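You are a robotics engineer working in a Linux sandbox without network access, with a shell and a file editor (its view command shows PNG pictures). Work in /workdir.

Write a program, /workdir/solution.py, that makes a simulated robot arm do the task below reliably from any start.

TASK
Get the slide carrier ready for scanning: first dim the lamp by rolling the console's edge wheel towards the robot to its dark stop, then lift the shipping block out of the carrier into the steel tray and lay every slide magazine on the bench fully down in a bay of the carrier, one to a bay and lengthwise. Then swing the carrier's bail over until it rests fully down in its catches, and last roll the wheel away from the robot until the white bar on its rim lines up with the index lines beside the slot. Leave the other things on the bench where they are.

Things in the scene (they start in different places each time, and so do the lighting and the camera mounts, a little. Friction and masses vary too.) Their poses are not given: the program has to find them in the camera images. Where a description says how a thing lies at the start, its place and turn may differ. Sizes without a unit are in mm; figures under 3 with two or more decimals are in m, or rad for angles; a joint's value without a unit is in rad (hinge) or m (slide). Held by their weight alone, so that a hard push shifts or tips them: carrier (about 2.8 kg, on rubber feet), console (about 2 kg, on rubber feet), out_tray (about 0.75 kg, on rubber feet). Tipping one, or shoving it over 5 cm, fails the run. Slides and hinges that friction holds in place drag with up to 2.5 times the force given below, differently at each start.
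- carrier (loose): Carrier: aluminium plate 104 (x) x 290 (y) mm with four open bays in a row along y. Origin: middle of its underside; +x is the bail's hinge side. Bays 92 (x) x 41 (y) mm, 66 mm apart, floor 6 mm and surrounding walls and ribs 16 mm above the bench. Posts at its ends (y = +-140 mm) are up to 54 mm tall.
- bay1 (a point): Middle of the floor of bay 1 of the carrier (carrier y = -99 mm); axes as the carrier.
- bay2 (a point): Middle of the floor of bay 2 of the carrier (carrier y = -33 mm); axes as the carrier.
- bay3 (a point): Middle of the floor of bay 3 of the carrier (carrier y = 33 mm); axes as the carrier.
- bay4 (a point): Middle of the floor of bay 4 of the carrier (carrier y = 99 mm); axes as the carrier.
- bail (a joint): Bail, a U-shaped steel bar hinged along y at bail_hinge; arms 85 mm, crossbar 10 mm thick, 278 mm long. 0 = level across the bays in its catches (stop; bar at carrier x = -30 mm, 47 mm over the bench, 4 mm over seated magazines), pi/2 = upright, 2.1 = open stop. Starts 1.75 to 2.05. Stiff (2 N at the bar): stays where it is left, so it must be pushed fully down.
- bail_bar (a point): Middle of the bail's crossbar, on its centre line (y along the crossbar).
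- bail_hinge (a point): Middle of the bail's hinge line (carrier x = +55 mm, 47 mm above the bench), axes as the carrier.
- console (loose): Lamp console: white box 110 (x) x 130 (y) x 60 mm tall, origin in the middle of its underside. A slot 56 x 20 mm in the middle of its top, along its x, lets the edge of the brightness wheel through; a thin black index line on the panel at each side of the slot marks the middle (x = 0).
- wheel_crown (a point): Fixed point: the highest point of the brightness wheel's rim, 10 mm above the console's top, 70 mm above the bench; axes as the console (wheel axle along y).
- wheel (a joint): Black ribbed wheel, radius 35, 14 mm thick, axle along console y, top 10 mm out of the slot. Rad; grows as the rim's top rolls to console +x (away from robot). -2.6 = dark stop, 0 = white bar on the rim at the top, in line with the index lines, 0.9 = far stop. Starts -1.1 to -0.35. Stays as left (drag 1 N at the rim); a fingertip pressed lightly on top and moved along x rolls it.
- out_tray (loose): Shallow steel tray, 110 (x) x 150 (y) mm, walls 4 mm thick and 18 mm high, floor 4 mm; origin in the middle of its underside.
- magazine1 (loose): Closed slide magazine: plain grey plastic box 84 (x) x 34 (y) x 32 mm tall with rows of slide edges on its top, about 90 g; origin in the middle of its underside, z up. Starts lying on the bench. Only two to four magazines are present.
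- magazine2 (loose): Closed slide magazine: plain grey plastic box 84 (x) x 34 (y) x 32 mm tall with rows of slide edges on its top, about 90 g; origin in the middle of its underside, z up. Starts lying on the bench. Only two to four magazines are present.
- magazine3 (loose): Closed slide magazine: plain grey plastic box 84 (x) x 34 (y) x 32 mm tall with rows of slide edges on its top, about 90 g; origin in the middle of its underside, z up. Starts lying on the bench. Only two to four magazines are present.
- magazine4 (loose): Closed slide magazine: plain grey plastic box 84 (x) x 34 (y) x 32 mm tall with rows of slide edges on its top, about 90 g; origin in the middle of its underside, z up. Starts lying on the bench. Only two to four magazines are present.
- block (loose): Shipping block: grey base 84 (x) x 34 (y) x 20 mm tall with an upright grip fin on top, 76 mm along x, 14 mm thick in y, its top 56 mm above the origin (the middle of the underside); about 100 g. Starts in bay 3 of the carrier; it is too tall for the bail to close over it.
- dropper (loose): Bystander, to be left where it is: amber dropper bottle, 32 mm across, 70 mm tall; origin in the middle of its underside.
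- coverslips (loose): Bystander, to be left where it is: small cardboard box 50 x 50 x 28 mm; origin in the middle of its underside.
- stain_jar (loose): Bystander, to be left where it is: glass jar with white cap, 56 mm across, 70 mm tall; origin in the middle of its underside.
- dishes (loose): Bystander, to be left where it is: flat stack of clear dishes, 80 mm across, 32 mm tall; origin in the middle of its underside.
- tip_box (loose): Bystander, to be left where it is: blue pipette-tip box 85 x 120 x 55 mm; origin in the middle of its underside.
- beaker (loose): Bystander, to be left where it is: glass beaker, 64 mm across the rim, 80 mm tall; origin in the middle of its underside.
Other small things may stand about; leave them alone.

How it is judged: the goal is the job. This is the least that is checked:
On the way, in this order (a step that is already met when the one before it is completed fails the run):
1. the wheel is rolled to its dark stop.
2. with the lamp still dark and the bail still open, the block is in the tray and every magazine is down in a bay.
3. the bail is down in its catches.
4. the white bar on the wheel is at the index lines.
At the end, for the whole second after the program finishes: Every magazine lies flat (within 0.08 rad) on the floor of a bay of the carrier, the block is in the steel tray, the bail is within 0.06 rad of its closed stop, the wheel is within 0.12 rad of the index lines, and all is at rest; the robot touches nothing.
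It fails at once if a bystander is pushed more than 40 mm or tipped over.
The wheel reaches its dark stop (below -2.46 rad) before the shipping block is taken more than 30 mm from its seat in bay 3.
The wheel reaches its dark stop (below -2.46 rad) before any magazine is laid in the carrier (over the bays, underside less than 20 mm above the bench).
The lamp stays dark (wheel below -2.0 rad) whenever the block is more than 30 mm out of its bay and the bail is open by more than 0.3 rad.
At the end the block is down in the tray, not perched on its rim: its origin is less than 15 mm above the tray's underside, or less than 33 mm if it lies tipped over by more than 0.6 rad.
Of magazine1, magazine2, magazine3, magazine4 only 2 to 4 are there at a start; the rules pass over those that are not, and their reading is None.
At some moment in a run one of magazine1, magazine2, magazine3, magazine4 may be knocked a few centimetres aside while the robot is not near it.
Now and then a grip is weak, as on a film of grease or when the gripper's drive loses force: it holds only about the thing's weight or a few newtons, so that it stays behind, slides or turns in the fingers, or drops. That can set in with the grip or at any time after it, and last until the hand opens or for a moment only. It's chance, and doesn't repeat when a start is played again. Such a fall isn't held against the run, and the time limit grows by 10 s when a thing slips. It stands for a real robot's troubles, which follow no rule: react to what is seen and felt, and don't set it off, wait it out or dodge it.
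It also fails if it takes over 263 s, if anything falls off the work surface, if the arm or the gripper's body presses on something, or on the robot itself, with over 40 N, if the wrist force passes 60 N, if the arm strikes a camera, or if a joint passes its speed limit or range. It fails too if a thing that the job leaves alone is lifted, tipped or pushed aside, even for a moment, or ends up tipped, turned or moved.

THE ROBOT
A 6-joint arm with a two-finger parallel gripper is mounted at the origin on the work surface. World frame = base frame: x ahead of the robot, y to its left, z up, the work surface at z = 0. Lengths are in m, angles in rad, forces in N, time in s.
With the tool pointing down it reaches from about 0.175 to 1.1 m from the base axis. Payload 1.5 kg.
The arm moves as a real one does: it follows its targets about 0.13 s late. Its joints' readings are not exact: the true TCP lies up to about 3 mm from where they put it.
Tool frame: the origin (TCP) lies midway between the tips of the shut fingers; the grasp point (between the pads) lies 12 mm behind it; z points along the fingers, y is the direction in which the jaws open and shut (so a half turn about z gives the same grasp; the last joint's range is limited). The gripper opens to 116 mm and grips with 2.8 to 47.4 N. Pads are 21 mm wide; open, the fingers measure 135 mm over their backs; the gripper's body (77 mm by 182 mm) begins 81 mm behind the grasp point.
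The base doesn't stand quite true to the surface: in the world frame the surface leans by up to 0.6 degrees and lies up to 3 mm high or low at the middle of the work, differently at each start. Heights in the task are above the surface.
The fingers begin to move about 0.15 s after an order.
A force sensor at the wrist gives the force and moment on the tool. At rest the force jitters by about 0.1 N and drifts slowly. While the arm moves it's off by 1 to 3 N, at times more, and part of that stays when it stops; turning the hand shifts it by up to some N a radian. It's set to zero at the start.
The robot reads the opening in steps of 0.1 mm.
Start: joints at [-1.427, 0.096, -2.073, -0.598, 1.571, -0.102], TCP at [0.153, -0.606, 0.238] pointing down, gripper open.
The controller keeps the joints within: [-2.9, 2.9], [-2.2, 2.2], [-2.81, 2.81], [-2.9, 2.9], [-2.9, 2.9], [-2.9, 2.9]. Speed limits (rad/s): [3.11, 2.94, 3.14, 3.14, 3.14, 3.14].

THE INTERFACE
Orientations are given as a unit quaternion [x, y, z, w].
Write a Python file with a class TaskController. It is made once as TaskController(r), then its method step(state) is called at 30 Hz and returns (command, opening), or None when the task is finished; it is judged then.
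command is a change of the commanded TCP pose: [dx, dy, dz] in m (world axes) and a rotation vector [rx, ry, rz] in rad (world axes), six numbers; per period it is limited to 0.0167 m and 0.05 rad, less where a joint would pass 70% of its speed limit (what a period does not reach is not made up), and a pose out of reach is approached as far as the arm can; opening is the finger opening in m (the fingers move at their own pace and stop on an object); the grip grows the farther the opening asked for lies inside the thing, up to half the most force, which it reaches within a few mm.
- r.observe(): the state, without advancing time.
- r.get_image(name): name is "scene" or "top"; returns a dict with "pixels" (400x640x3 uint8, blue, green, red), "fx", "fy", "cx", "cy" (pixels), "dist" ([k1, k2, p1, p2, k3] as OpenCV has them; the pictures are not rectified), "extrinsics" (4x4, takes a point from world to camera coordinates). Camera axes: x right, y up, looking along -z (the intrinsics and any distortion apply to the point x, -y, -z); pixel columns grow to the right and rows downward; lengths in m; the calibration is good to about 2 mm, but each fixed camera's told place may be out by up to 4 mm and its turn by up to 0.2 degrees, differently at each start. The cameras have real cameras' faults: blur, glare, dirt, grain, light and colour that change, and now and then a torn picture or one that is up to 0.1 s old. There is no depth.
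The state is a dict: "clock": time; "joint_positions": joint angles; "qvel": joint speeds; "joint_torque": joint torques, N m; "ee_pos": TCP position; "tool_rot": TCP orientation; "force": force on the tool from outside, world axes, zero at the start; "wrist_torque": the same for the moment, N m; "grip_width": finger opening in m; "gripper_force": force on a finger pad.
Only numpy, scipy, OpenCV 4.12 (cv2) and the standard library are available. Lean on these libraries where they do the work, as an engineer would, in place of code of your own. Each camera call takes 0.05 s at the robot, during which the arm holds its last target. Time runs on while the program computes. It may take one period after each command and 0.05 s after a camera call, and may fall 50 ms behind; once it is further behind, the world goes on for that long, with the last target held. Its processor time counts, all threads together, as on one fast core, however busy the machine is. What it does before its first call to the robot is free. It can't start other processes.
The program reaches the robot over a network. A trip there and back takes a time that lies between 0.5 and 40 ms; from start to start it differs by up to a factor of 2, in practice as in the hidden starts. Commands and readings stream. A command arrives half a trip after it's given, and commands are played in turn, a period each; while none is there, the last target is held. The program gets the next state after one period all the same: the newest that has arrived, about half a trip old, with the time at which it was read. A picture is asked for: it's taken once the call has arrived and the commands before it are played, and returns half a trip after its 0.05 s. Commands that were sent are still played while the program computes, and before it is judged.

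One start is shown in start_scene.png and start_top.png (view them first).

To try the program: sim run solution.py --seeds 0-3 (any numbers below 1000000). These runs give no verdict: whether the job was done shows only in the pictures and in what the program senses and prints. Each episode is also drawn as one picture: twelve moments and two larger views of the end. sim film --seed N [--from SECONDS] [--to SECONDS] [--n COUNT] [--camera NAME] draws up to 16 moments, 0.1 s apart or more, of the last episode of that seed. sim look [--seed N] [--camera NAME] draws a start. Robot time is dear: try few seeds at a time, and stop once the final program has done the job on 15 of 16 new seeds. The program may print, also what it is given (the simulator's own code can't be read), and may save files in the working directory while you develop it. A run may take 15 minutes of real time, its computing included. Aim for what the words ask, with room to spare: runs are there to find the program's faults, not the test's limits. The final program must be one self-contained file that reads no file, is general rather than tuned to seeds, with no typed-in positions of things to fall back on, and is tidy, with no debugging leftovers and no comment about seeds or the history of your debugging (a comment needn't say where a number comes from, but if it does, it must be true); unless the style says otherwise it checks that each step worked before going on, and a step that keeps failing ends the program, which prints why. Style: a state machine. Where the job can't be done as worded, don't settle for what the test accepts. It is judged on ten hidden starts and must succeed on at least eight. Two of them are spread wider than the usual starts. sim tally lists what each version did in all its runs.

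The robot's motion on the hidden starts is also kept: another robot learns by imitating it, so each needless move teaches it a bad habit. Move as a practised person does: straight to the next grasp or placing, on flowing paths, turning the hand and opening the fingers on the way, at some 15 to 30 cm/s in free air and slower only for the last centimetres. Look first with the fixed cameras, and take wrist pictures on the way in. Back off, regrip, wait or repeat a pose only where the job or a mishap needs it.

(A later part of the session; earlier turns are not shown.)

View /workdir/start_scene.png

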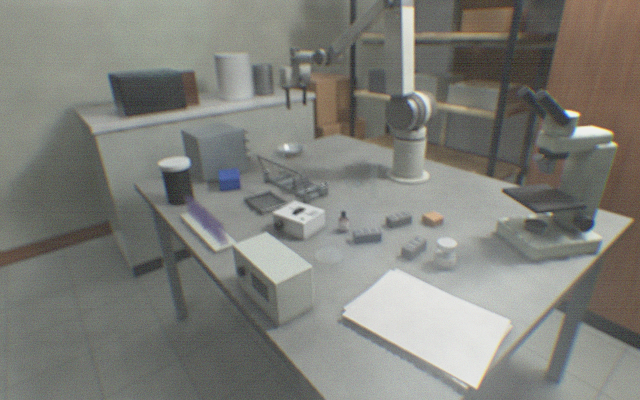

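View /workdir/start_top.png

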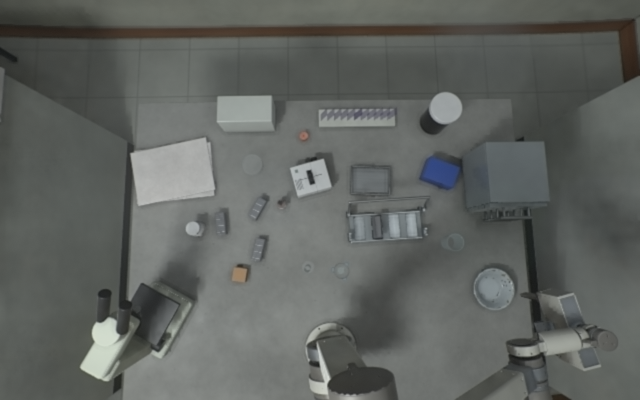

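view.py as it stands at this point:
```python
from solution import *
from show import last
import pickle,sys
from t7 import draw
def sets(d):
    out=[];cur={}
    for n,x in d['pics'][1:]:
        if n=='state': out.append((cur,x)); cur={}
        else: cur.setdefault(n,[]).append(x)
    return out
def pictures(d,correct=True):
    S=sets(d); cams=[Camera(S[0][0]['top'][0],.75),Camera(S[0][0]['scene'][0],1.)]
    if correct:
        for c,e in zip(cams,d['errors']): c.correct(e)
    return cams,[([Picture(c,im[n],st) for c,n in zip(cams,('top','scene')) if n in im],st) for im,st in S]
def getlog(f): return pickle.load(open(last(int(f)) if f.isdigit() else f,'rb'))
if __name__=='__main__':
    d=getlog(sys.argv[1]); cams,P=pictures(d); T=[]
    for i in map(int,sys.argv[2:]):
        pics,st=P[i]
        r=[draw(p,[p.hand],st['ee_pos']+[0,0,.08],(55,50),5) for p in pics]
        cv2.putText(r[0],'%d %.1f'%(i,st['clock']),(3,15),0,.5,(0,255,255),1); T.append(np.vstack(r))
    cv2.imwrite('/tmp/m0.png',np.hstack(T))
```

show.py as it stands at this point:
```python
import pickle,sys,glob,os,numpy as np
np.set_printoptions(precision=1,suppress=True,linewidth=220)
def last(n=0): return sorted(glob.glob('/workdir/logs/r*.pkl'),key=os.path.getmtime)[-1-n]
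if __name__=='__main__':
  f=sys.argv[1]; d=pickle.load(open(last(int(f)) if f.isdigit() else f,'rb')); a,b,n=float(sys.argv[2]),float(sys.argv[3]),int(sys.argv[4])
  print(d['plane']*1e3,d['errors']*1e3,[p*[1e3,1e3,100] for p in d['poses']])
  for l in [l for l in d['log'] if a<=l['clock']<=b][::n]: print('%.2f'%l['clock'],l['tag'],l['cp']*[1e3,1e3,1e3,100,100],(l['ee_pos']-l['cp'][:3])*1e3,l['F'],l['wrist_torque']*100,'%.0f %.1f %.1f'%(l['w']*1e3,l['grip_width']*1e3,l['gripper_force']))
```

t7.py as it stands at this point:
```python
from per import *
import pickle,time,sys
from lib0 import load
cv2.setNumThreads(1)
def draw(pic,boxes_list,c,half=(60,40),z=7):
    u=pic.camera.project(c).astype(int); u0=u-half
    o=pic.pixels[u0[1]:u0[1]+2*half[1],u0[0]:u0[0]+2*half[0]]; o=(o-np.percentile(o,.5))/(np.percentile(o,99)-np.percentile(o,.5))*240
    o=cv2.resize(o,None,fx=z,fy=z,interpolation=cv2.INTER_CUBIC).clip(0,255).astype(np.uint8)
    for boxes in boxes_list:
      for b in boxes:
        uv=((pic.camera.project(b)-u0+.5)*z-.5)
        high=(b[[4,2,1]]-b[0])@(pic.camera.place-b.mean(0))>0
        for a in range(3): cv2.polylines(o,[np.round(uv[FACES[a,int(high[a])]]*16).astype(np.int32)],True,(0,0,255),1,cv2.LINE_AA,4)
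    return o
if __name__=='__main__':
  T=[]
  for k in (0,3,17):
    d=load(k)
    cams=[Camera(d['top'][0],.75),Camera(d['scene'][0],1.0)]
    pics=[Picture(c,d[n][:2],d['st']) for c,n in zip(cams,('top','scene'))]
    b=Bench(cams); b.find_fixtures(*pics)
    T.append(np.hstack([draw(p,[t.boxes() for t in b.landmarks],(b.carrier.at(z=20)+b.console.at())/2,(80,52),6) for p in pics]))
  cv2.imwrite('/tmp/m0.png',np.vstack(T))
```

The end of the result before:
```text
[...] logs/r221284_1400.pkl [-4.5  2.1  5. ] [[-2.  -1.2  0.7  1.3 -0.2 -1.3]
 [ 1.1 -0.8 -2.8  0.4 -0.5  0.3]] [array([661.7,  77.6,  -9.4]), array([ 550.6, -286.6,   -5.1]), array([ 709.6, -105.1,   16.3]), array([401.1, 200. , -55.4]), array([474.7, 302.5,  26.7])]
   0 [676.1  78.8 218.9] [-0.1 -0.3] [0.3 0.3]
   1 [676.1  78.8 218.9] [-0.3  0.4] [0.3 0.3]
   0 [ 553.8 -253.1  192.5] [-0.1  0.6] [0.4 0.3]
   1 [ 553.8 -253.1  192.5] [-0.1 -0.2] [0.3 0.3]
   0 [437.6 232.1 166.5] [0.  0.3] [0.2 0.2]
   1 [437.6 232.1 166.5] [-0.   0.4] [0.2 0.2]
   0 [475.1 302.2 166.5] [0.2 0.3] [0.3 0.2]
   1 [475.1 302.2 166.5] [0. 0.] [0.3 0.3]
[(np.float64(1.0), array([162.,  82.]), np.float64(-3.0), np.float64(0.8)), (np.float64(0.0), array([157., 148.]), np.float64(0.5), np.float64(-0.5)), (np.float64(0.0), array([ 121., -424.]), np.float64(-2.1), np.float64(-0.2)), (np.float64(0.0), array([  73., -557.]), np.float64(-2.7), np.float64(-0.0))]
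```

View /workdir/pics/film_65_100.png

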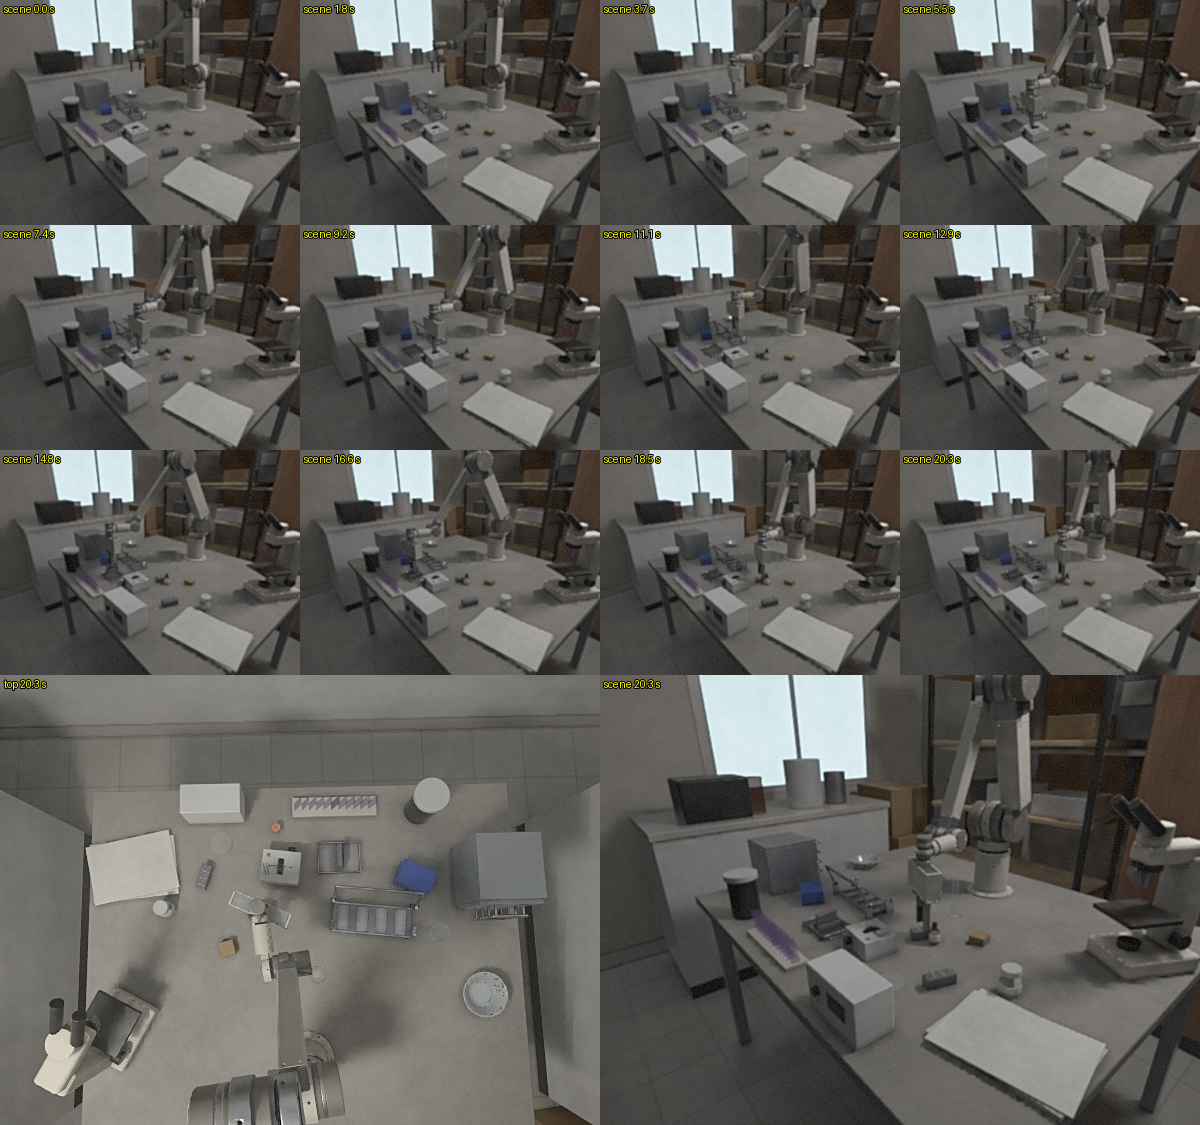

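```bash
cd /workdir && export OMP_NUM_THREADS=1 OPENBLAS_NUM_THREADS=1 && cat t7.py | head -20; cat > view3.py <<'E'
from view import *
d=getlog(sys.argv[1]); cams,P=pictures(d); T=[]
b=Bench(cams); b.plane=d['plane']; things=[Thing(b,m,p) for m,p in zip([CONSOLE,CARRIER,TRAY]+[MAGAZINE]*9,d['poses'])]
c=np.r_[np.array(sys.argv[2].split(','),float)*MM,0.02]
print([(i,round(st['clock'],1)) for i,(p,st) in enumerate(P)])
for i in map(int,sys.argv[3:]):
    pics,st=P[i]
    r=[draw(p,[],c,(40,35),6) for p in pics]
    cv2.putText(r[0],'%d %.1f'%(i,st['clock']),(3,15),0,.5,(0,255,255),1); T.append(np.vstack(r))
cv2.imwrite('/tmp/m0.png',np.hstack(T))
E
python3 view3.py logs/r221265_1397.pkl 490,127 0 2 3 4; sim tally | tail -2
```

View /tmp/m0.png

```text
from per import *
import pickle,time,sys
from lib0 import load
cv2.setNumThreads(1)
def draw(pic,boxes_list,c,half=(60,40),z=7):
    u=pic.camera.project(c).astype(int); u0=u-half
    o=pic.pixels[u0[1]:u0[1]+2*half[1],u0[0]:u0[0]+2*half[0]]; o=(o-np.percentile(o,.5))/(np.percentile(o,99)-np.percentile(o,.5))*240
    o=cv2.resize(o,None,fx=z,fy=z,interpolation=cv2.INTER_CUBIC).clip(0,255).astype(np.uint8)
    for boxes in boxes_list:
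      for b in boxes:
        uv=((pic.camera.project(b)-u0+.5)*z-.5)
        high=(b[[4,2,1]]-b[0])@(pic.camera.place-b.mean(0))>0
        for a in range(3): cv2.polylines(o,[np.round(uv[FACES[a,int(high[a])]]*16).astype(np.int32)],True,(0,0,255),1,cv2.LINE_AA,4)
    return o
if __name__=='__main__':
  T=[]
  for k in (0,3,17):
    d=load(k)
    cams=[Camera(d['top'][0],.75),Camera(d['scene'][0],1.0)]
    pics=[Picture(c,d[n][:2],d['st']) for c,n in zip(cams,('top','scene'))]
[(0, 0.2), (1, 9.5), (2, 12.4), (3, 16.1), (4, 19.0)]
version 8, dev.py: 3 runs, on seeds 100-102; peak wrist force 37 N, highest fall 0 mm, largest shift of a thing to be left alone 3 mm
The program as it stands hasn't run.
```

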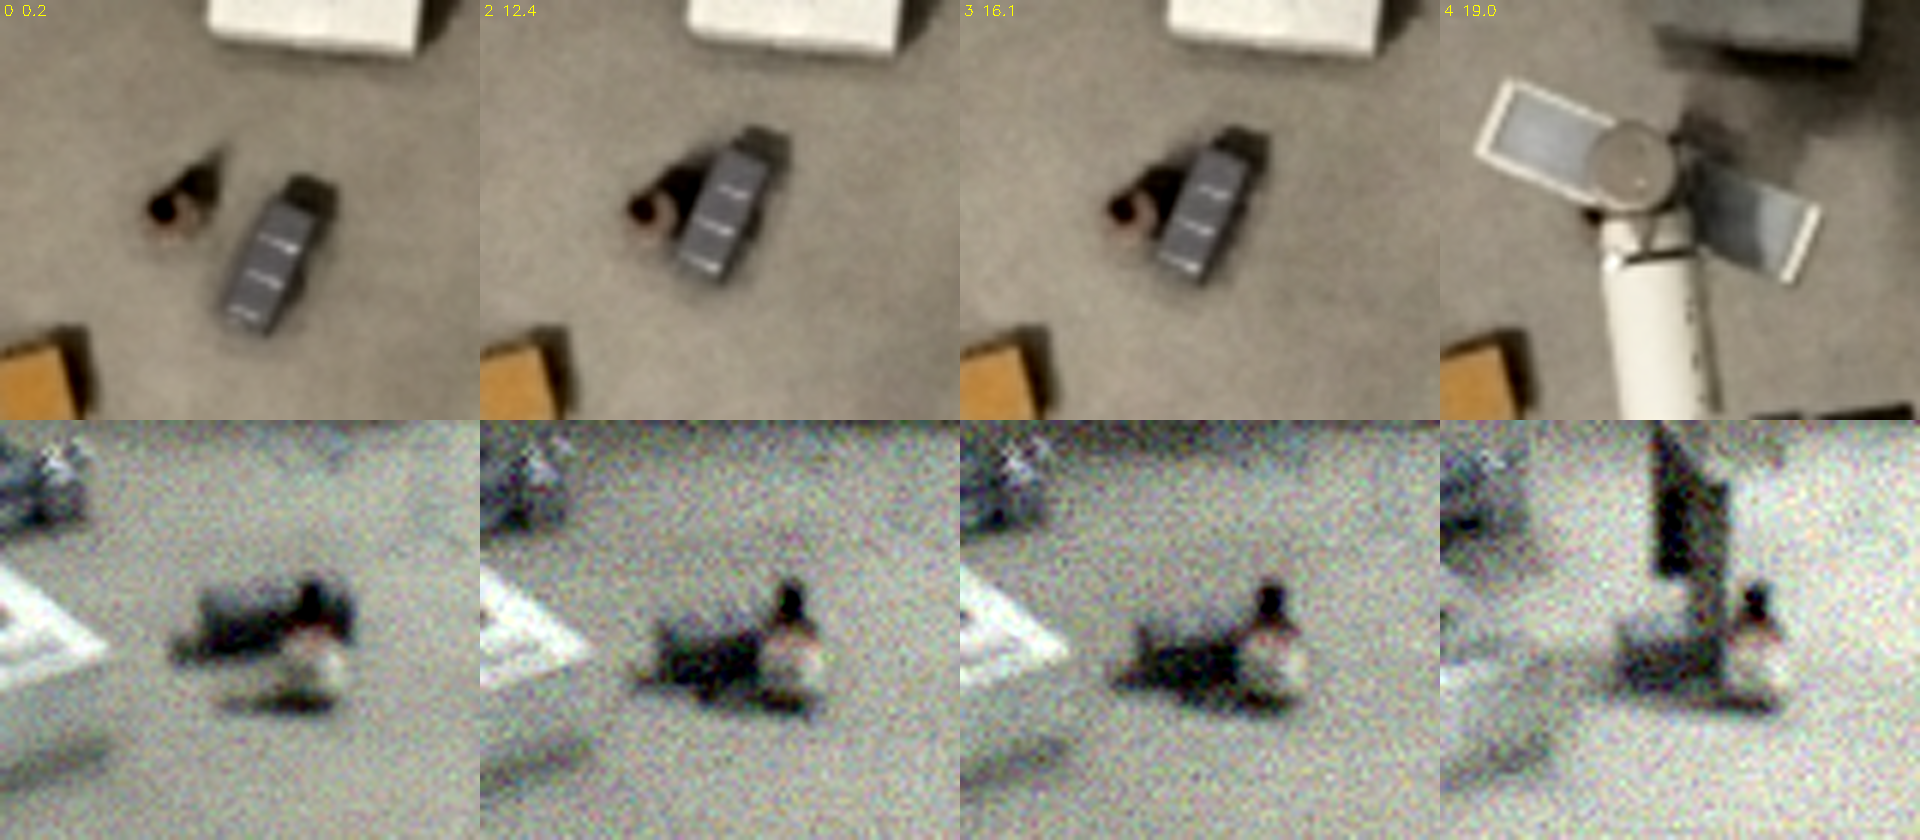

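```bash
cd /workdir && export OMP_NUM_THREADS=1 OPENBLAS_NUM_THREADS=1 && python3 show.py logs/r221288_1398.pkl 22.4 24.4 2; python3 show.py logs/r221284_1400.pkl 22.4 25.4 2; python3 show.py logs/r221284_1400.pkl 32.6 33.6 1;  python3 view3.py logs/r221288_1398.pkl 454,-130 0 6 8 10
```

View /tmp/m0.png

```text
[-3.4  5.7 -5.9] [[-0.1  0.  -0.7 -0.2  0.3  0.6]
 [-0.4  0.9 -1.3 -0.5 -1.1  0.4]] [array([654.2,  78.6,  13.2]), array([ 454.2, -152.1,    1.8]), array([ 633.5, -307.7,    1.4]), array([515.6, 175.4, -24.7]), array([396.1, 167.4,  45.3]), array([551.9, 294.8,   7.5])]
22.42 place_magazine/travel [453.5 -50.9  64.4   1.8   0. ] [-1.2 14.8 28.4] [ 0.2 -1.   0.3] [-5.5 -2.8 -1.6] 25 33.9 23.6
22.48 place_magazine/travel [453.8 -52.1  56.6   1.8   0. ] [ 0.1  8.9 26. ] [ 0.2 -0.4  0. ] [-4.7 -4.5 -1.9] 25 33.9 23.6
22.55 place_magazine/travel [454.  -52.6  50.3   1.8   0. ] [ 0.3  5.4 21.4] [ 0.2 -0.1 -0.5] [-2.7 -3.5 -0.9] 25 33.9 23.6
22.62 place_magazine/travel [454.  -52.7  45.4   1.8   0. ] [-0.1  3.7 16.8] [ 0.4 -0.5 -1.1] [-1.7 -2.  -1.4] 25 33.9 23.6
22.68 place_magazine/travel [454.  -52.7  41.4   1.8   0. ] [-0.1  3.  13.3] [ 0.1  0.1 -0.4] [ 1.  -2.2 -2.1] 25 33.9 23.6
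22.75 place_magazine/travel [454.  -52.7  38.3   1.8   0. ] [-0.   2.8 10.9] [-0.3 -0.1 -0.4] [ 2.9 -2.8 -2. ] 25 33.9 23.6
22.82 place_magazine/travel [454.  -52.7  35.8   1.8   0. ] [0.2 2.5 9.1] [ 0.4  0.2 -0.2] [ 2.3 -4.1 -3.6] 25 33.9 23.6
22.88 place_magazine/travel [454.  -52.7  33.9   1.8   0. ] [0.2 1.9 7.5] [ 0.2 -0.3  0.3] [ 0.4 -3.1 -2.7] 25 33.9 23.6
22.95 place_magazine/travel [454.  -52.7  32.3   1.8   0. ] [-0.   1.3  6. ] [-0.3 -0.  -0.1] [ 0.8 -2.8 -2.1] 25 33.9 23.6
23.02 place_magazine/travel [454.  -52.7  31.1   1.8   0. ] [-0.1  0.8  4.9] [-0.  -0.1 -0.3] [ 0.3 -1.4 -2.4] 25 33.9 23.6
23.08 place_magazine/travel [454.  -52.7  30.1   1.8   0. ] [-0.1  0.3  4. ] [-0.2  0.1 -0.2] [ 1.8 -0.6 -2. ] 25 33.9 23.6
23.15 place_magazine/travel [454.  -52.7  29.2   1.8   0. ] [ 0.3 -0.2  3.7] [-0.2 -0.1 -0.1] [ 2.1 -2.2 -1.7] 25 33.9 23.6
23.22 place_magazine/travel [454.  -52.7  28.3   1.8   0. ] [ 0.5 -0.4  3.5] [-0.2  0.1 -0.3] [ 1.6 -2.  -3.3] 25 33.9 23.6
23.28 place_magazine/travel [454.  -52.7  27.5   1.8   0. ] [ 0.5 -0.6  3.3] [-0.1  0.3 -0.2] [ 2.3 -2.8 -2.7] 25 33.9 23.6
23.35 place_magazine/travel [454.  -52.7  26.6   1.8   0. ] [ 0.4 -0.6  3.3] [-0.1 -0.1  0.1] [ 3.1 -1.6 -1.7] 25 33.9 10.9
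23.42 place_magazine/travel [454.  -52.7  25.7   1.8   0. ] [ 0.3 -0.6  3.1] [-0.2  0.  -0.2] [ 3.  -1.2 -4. ] 25 33.8 23.7
23.48 place_magazine/travel [454.  -52.7  24.9   1.8   0. ] [ 0.2 -0.6  3. ] [-0.1  0.1 -0.1] [ 1.9 -1.7 -3.2] 25 33.8 23.7
23.55 place_magazine/travel [454.  -52.7  24.    1.8   0. ] [ 0.1 -0.6  2.9] [-0.   0.1 -0. ] [ 0.2 -2.3 -3.4] 25 33.8 23.7
23.62 place_magazine/travel [454.  -52.7  23.2   1.8   0. ] [-0.1 -0.6  2.8] [ 0.1  0.  -0. ] [ 1.7 -2.1 -1.9] 25 33.8 23.7
23.68 place_magazine/travel [454.  -52.7  22.3   1.8   0. ] [-0.1 -0.5  2.8] [0.2 0.  0. ] [ 0.7 -2.8 -2. ] 25 33.8 23.7
23.75 place_magazine/travel [454.  -52.7  21.4   1.8   0. ] [-0.3 -0.5  2.7] [-0.1  0.1  0.1] [ 0.9 -0.5 -2.6] 25 33.8 23.7
23.82 place_magazine/travel [454.  -52.7  20.6   1.8   0. ] [-0.3 -0.5  2.7] [-0.3 -0.   0.1] [ 1.4 -2.6 -2.7] 25 33.8 23.7
23.88 place_magazine/travel/ease_off [454.  -52.7  24.5   1.8   0. ] [ 0.6 -0.7 -1.5] [-2.   0.5  7.2] [ 3.6 30.2 -4.9] 25 33.8 23.7
23.95 place_magazine/release/wait [454.  -52.7  23.    1.8   0. ] [ 1.3 -0.9  0. ] [-0.5  0.1  2.5] [ 1.5  7.1 -5.2] 48 33.8 23.7
24.02 place_magazine/release/wait [454.  -52.7  23.    1.8   0. ] [ 1.2 -0.9  0.3] [-0.1  0.1  0.2] [ 2.4 -1.  -3.3] 48 33.8 23.7
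24.19 place_magazine/release/fingers_still [454.  -52.7  23.    1.8   0. ] [ 0.9 -0.8  0.2] [ 0.  -0.1  1.3] [ 3.  -1.6 -1.9] 48 41.0 0.0
24.26 place_magazine/release/fingers_still [454.  -52.7  23.    1.8   0. ] [ 0.7 -0.8  0.1] [0.  0.1 1.3] [ 2.9 -1.3 -3.4] 48 46.3 0.0
24.32 place_magazine/release/fingers_still [454.  -52.7  23.    1.8   0. ] [ 0.7 -0.7  0.4] [ 0.  -0.1  1.2] [ 3.4 -2.4 -1.1] 48 47.5 0.0
24.39 pick_magazine/travel [454.  -52.7  25.1   1.8   0. ] [ 0.9 -0.8 -1.4] [-0.   0.1  0.9] [ 1.7 -1.6 -0.9] 48 48.0 0.0
[-4.5  2.1  5. ] [[-2.  -1.2  0.7  1.3 -0.2 -1.3]
 [ 1.1 -0.8 -2.8  0.4 -0.5  0.3]] [array([661.7,  77.6,  -9.4]), array([ 550.6, -286.6,   -5.1]), array([ 709.6, -105.1,   16.3]), array([401.1, 200. , -55.4]), array([474.7, 302.5,  26.7])]
22.40 place_magazine/travel [ 555.9 -187.3   43.3   -5.1    0. ] [ 0.3  3.  16.8] [-0.  -0.1 -1. ] [-1.2 -2.2 -0.1] 25 34.5 23.1
22.47 place_magazine/travel [ 555.9 -187.3   39.5   -5.1    0. ] [ 0.2  2.3 13.4] [-0.5  0.1  0. ] [ 2.1 -1.9 -0.5] 25 34.5 23.1
22.53 place_magazine/travel [ 555.9 -187.3   36.5   -5.1    0. ] [ 0.3  1.7 10.8] [ 0.4  0.1 -0.1] [ 1.5 -1.5  1.6] 25 34.5 23.1
22.60 place_magazine/travel [ 555.9 -187.3   34.1   -5.1    0. ] [0.3 1.3 8.7] [-0.1  0.6 -0.4] [ 1.5 -0.8  0.5] 25 34.5 23.1
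22.67 place_magazine/travel [ 555.9 -187.3   32.2   -5.1    0. ] [0.3 0.8 7.1] [-0.5  0.5 -0.3] [ 0.3 -0.5  0.5] 25 34.5 23.1
22.73 place_magazine/travel [ 555.9 -187.3   30.7   -5.1    0. ] [0.3 0.4 5.9] [-0.  0.  0.] [ 1.5 -1.2  0.4] 25 34.5 23.1
22.80 place_magazine/travel [ 555.9 -187.3   29.5   -5.1    0. ] [0.3 0.  4.9] [0.1 0.4 0.3] [ 0.2 -2.   0.5] 25 34.5 23.1
22.87 place_magazine/travel [ 555.9 -187.3   28.5   -5.1    0. ] [ 0.2 -0.2  4.1] [-0.3  0.1 -0.1] [ 0.8 -0.2  0.6] 25 34.5 23.1
22.93 place_magazine/travel [ 555.9 -187.3   27.6   -5.1    0. ] [ 0.2 -0.4  3.6] [0.1 0.  0. ] [ 1.2 -0.3 -0.3] 25 34.5 23.1
23.00 place_magazine/travel [ 555.9 -187.3   26.8   -5.1    0. ] [ 0.2 -0.5  3.3] [-0.   0.3  0.1] [ 1.3 -1.7  0.4] 25 34.5 23.1
23.07 place_magazine/travel [ 555.9 -187.3   25.9   -5.1    0. ] [ 0.2 -0.5  3.2] [-0.1  0.   0.1] [ 0.9 -1.7  0.7] 25 34.5 23.1
23.13 place_magazine/travel [ 555.9 -187.3   25.    -5.1    0. ] [ 0.2 -0.5  3.2] [0.1 0.  0.1] [ 0.8 -1.8  0.7] 25 34.5 23.1
23.20 place_magazine/travel [ 555.9 -187.3   24.2   -5.1    0. ] [ 0.2 -0.6  3.1] [-0.1  0.   0.3] [ 0.2 -0.9  0.1] 25 34.5 23.1
23.27 place_magazine/travel [ 555.9 -187.3   23.3   -5.1    0. ] [ 0.3 -0.6  3.1] [0.4 0.3 1.9] [ 9.9 -2.3 -0.8] 25 34.5 23.1
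23.33 place_magazine/travel/ease_off [ 555.9 -187.3   27.4   -5.1    0. ] [ 0.6 -0.7 -1.5] [-0.4  0.1  4. ] [ 9.1 22.2  1.2] 25 34.5 23.1
23.40 place_magazine/travel/ease_off [ 555.9 -187.3   27.4   -5.1    0. ] [ 0.9 -0.9 -2.1] [-0.1 -1.1  5. ] [-8.3 18.9  3.8] 25 34.3 23.1
23.47 place_magazine/travel [ 555.9 -187.3   27.3   -5.1    0. ] [ 1.  -0.9 -1.8] [-0.6 -1.3  3.9] [-20.1  29.8   6.2] 25 34.3 23.0
23.53 place_magazine/travel [ 556.3 -187.9   29.5   -5.1    0. ] [ 0.8 -0.4 -3.7] [-0.4 -1.1  3.3] [-17.3  19.9   4.2] 25 34.3 23.1
23.60 place_magazine/travel [ 557.1 -189.3   30.4   -5.1    0. ] [-0.4  1.2 -4.3] [ 0.3 -0.9  1.9] [-14.5  -2.3   1.8] 25 34.5 23.1
23.67 place_magazine/travel [ 557.8 -190.5   30.2   -5.1    0. ] [-1.9  2.6 -3. ] [ 0.   0.4 -0.4] [ 2.5 -1.   0.2] 25 34.5 23.1
23.73 place_magazine/travel [ 558.2 -191.2   29.3   -5.1    0. ] [-2.4  2.6 -0.7] [-0.4  0.1 -0.3] [ 0.8  0.7 -0.3] 25 34.5 23.1
23.80 place_magazine/travel [ 558.4 -191.6   28.5   -5.1    0. ] [-1.6  1.6  1.3] [-0.1 -0.3 -0.2] [ 0.1 -1.5  0.5] 25 34.5 23.1
23.87 place_magazine/travel [ 558.5 -191.8   27.6   -5.1    0. ] [-0.5  0.4  3.1] [ 0.1  0.1 -0.1] [ 0.3 -2.1  0. ] 25 34.5 23.1
23.93 place_magazine/travel [ 558.6 -191.9   26.8   -5.1    0. ] [ 0.4 -0.4  4.6] [ 0.1 -0.3  0.1] [-0.6 -1.7 -1.6] 25 34.5 23.1
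24.00 place_magazine/travel [ 558.6 -191.9   25.9   -5.1    0. ] [ 0.8 -0.7  5.5] [ 0.1 -0.1  0.1] [-0.5  0.2 -0.4] 25 34.5 23.1
24.07 place_magazine/travel [ 558.6 -191.9   25.1   -5.1    0. ] [ 0.4 -0.6  5.2] [ 0.3  0.2 -0.3] [-0.7 -2.5  1.1] 25 34.5 23.1
24.13 place_magazine/travel [ 558.6 -191.9   24.2   -5.1    0. ] [-0.3 -0.3  4.1] [-0.  -0.1 -0.2] [ 1.4 -2.   0.4] 25 34.5 23.1
24.20 place_magazine/travel [ 558.6 -191.9   23.4   -5.1    0. ] [-0.5 -0.2  3.4] [-0.1  0.1  0.1] [ 1.2 -1.7 -0.6] 25 34.5 23.1
24.27 place_magazine/travel [ 558.6 -191.9   22.5   -5.1    0. ] [-0.5 -0.2  3. ] [0.1 0.6 0.1] [15.3 -2.6  2. ] 25 34.5 23.1
24.33 place_magazine/travel [ 558.6 -191.9   21.6   -5.1    0. ] [-0.6 -0.1  2.7] [0.2 1.1 0.3] [21.9 -2.9  4.2] 25 34.3 23.1
24.40 place_magazine/travel [ 558.6 -191.9   20.8   -5.1    0. ] [-0.6 -0.1  2.5] [0.  0.9 0.1] [26.4 -3.5  4.6] 25 34.3 23.1
24.47 place_magazine/travel [ 558.6 -191.9   19.9   -5.1    0. ] [-0.6 -0.1  2.5] [0.3 1.  0.4] [31.3 -3.1  5. ] 25 34.3 23.0
24.53 place_magazine/travel [ 558.6 -191.9   19.1   -5.1    0. ] [-0.5 -0.1  2.5] [-0.1  0.8  0.3] [42.3 -0.9  5.7] 25 34.3 23.0
24.60 place_magazine/travel [ 558.6 -191.9   18.2   -5.1    0. ] [-0.3 -0.2  2.6] [-0.3  1.6  0.5] [63.7  2.5  9.6] 25 34.3 23.0
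24.67 place_magazine/travel [ 558.6 -191.9   17.3   -5.1    0. ] [-0.1 -0.3  2.7] [-0.3  1.8  0.4] [73.1  0.4 12.9] 25 34.3 23.0
24.73 place_magazine/travel [ 558.6 -191.9   16.5   -5.1    0. ] [ 0.1 -0.2  2.8] [0.1 1.5 0.4] [80.6 -2.4 13.1] 25 34.3 23.0
24.80 place_magazine/travel [ 558.6 -191.9   15.6   -5.1    0. ] [ 0.1 -0.3  2.8] [0.2 1.4 0.4] [84.7 -4.9 13.6] 25 34.3 22.9
24.87 place_magazine/travel [ 558.6 -191.9   14.8   -5.1    0. ] [ 0.1 -0.2  2.8] [0.2 1.4 0.4] [88.3 -6.1 15.1] 25 34.3 22.9
24.93 place_magazine/travel [ 558.6 -191.9   13.9   -5.1    0. ] [ 0.3 -0.3  2.9] [0.1 2.9 2.2] [121.8  -5.6  18.4] 25 34.3 22.9
25.00 place_magazine/travel/ease_off [ 558.6 -191.9   18.    -5.1    0. ] [ 0.7 -0.3 -1.6] [-6.9  7.2 16.9] [213.8 145.1  26.8] 25 34.3 22.8
25.07 place_magazine/release/wait [ 558.6 -191.9   16.3   -5.1    0. ] [ 0.8 -0.4  0. ] [-10.2   8.2  19.9] [236.4 212.9  33.4] 48 34.3 22.8
25.13 place_magazine/release/wait [ 558.6 -191.9   16.3   -5.1    0. ] [ 0.8 -0.4  0.1] [-7.9  7.1 12.2] [212.7 167.1  31. ] 48 34.3 22.8
25.31 place_magazine/release/fingers_still [ 558.6 -191.9   16.3   -5.1    0. ] [ 0.9 -0.8  0.2] [-0.1 -2.3 -0.1] [ 2.5 -2.3  0.9] 48 41.4 0.0
25.38 place_magazine/release/fingers_still [ 558.6 -191.9   16.3   -5.1    0. ] [ 0.9 -0.8  0.2] [-0.1 -2.5  0.1] [ 1.8 -2.5  0.9] 48 46.4 0.0
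[-4.5  2.1  5. ] [[-2.  -1.2  0.7  1.3 -0.2 -1.3]
 [ 1.1 -0.8 -2.8  0.4 -0.5  0.3]] [array([661.7,  77.6,  -9.4]), array([ 550.6, -286.6,   -5.1]), array([ 709.6, -105.1,   16.3]), array([401.1, 200. , -55.4]), array([474.7, 302.5,  26.7])]
32.61 place_magazine/travel [ 552.8 -253.7   27.1   -5.1    0. ] [ 0.3 -0.2  4.2] [-0.3 -0.  -0.1] [ 0.1 -2.5 -1.5] 25 34.2 23.3
32.64 place_magazine/travel [ 552.8 -253.7   26.6   -5.1    0. ] [ 0.3 -0.3  3.9] [-0.1  0.1  0. ] [ 0.8 -0.2 -1.3] 25 34.2 23.3
32.67 place_magazine/travel [ 552.8 -253.7   26.2   -5.1    0. ] [ 0.2 -0.4  3.6] [-0.   0.   0.2] [-0.  -1.1 -1. ] 25 34.2 23.3
32.71 place_magazine/travel [ 552.8 -253.7   25.8   -5.1    0. ] [ 0.2 -0.5  3.5] [-0.1  0.2  0. ] [-0.9 -2.1 -0.1] 25 34.2 23.3
32.74 place_magazine/travel [ 552.8 -253.7   25.3   -5.1    0. ] [ 0.2 -0.5  3.3] [ 0.1  0.2 -0. ] [ 0.3 -1.5  0. ] 25 34.2 23.3
32.77 place_magazine/travel [ 552.8 -253.7   24.9   -5.1    0. ] [ 0.2 -0.5  3.2] [ 0.1 -0.   0.1] [ 0.6 -1.8  0.1] 25 34.2 23.3
32.81 place_magazine/travel [ 552.8 -253.7   24.5   -5.1    0. ] [ 0.2 -0.6  3.2] [0.1 0.1 0.1] [ 1.6 -1.8 -0.4] 25 34.2 23.3
32.84 place_magazine/travel [ 552.8 -253.7   24.    -5.1    0. ] [ 0.2 -0.6  3.2] [0.2 0.3 0.1] [ 1.  -1.2 -0.5] 25 34.2 23.3
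32.88 place_magazine/travel [ 552.8 -253.7   23.6   -5.1    0. ] [ 0.2 -0.6  3.2] [-0.   0.1  0.2] [ 0.6 -2.6  0.5] 25 34.2 23.3
32.91 place_magazine/travel [ 552.8 -253.7   23.2   -5.1    0. ] [ 0.2 -0.6  3.2] [ 0.1 -0.   0.2] [ 0.9 -1.   0.7] 25 34.2 23.3
32.94 place_magazine/travel [ 552.8 -253.7   22.7   -5.1    0. ] [ 0.2 -0.6  3.2] [-0.1 -0.   0.1] [ 2.  -1.1 -0. ] 25 34.2 23.3
32.98 place_magazine/travel [ 552.8 -253.7   22.3   -5.1    0. ] [ 0.2 -0.6  3.1] [-0.2  0.2  0.3] [ 0.5 -0.8  0.3] 25 34.2 23.3
33.01 place_magazine/travel [ 552.8 -253.7   21.9   -5.1    0. ] [ 0.2 -0.6  3.1] [-0.4 -0.   1.1] [ 0.8  1.  -0.2] 25 34.2 23.3
33.04 place_magazine/travel [ 552.8 -253.7   21.4   -5.1    0. ] [ 0.3 -0.7  3.2] [-1.1 -0.1  2.5] [5.2 9.1 1.3] 25 34.2 23.3
33.08 place_magazine/travel/ease_off [ 552.8 -253.7   25.8   -5.1    0. ] [ 0.4 -0.8 -1.5] [-1.7  0.2  4.2] [ 7.2 22.8  1.2] 25 34.2 23.3
33.11 place_magazine/travel/ease_off [ 552.8 -253.7   25.8   -5.1    0. ] [ 0.7 -1.  -1.7] [-2.  -0.5  5.6] [-8.7 16.6  1.9] 25 34.2 23.4
33.14 place_magazine/travel/ease_off [ 552.8 -253.7   25.8   -5.1    0. ] [ 0.8 -1.1 -1.9] [-1.4  0.2  5.5] [5.3 7.8 0. ] 25 34.1 23.5
33.17 place_magazine/travel [ 552.8 -253.7   24.8   -5.1    0. ] [ 1.  -1.1 -0.7] [-0.6  0.4  5.4] [ 8.8 -0.1  1.8] 25 34.1 23.5
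33.21 place_magazine/travel [ 552.8 -253.7   25.9   -5.1    0. ] [ 1.  -1.2 -1.8] [-0.9  0.3  4.9] [ 5.7 -1.8  1.8] 25 34.1 23.5
33.24 place_magazine/travel [ 552.6 -253.7   27.    -5.1    0. ] [ 1.3 -1.1 -2.8] [-0.8  0.5  4.3] [8.5 0.7 1.9] 25 34.1 23.5
33.27 place_magazine/travel [ 552.1 -253.8   27.9   -5.1    0. ] [ 1.7 -1.  -3.6] [-0.4  0.2  3.4] [ 6.2 -6.1 -0.8] 25 34.1 23.5
33.31 place_magazine/travel [ 551.4 -253.9   28.4   -5.1    0. ] [ 2.3 -0.9 -4. ] [ 0.5 -0.5  2.4] [ -7.  -26.   -2.4] 25 34.1 23.5
33.34 place_magazine/travel [ 550.7 -253.9   28.6   -5.1    0. ] [ 2.8 -0.6 -4. ] [ 0.3 -0.3  1.2] [ -1.5 -16.5  -2.1] 25 34.1 23.5
33.38 place_magazine/travel [ 550.  -254.    28.5   -5.1    0. ] [ 3.1 -0.3 -3.4] [ 0.  -0.  -0.7] [ 1.4  2.7 -1. ] 25 34.1 23.5
33.41 place_magazine/travel [ 549.4 -254.1   28.3   -5.1    0. ] [ 3.6 -0.3 -2.2] [ 0.1  0.2 -0.6] [1.5 0.5 0.1] 25 34.1 23.5
33.44 place_magazine/travel [ 549.1 -254.1   27.9   -5.1    0. ] [ 4.1 -0.7 -0.5] [-0.1  0.2 -0.3] [ 3.8 -0.   0.4] 25 34.1 23.5
33.48 place_magazine/travel [ 548.8 -254.2   27.4   -5.1    0. ] [ 4.8 -1.3  1.4] [-0.1  0.4  0.2] [ 2.9 -2.1 -1.1] 25 34.1 23.5
33.51 place_magazine/travel [ 548.6 -254.2   27.    -5.1    0. ] [ 5.2 -1.9  3. ] [0.1 0.  0.3] [-1.4 -4.8  0.5] 25 34.1 23.5
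33.54 place_magazine/travel [ 548.5 -254.2   26.6   -5.1    0. ] [ 5.3 -2.3  4.2] [ 0.4 -0.1  0.2] [-0.4 -3.5 -0.1] 25 34.1 23.5
33.58 place_magazine/travel [ 548.4 -254.2   26.2   -5.1    0. ] [ 4.8 -2.4  4.6] [-0.  -0.3  0.3] [-0.4 -2.5  1. ] 25 34.1 23.5
[(0, 0.2), (1, 9.6), (2, 12.6), (3, 16.3), (4, 20.8), (5, 24.2), (6, 27.1), (7, 31.1), (8, 34.7), (9, 43.5)]
Traceback (most recent call last):
  File "/workdir/view3.py", line 7, in <module>
    pics,st=P[i]
            ~^^^
IndexError: list index out of range
```

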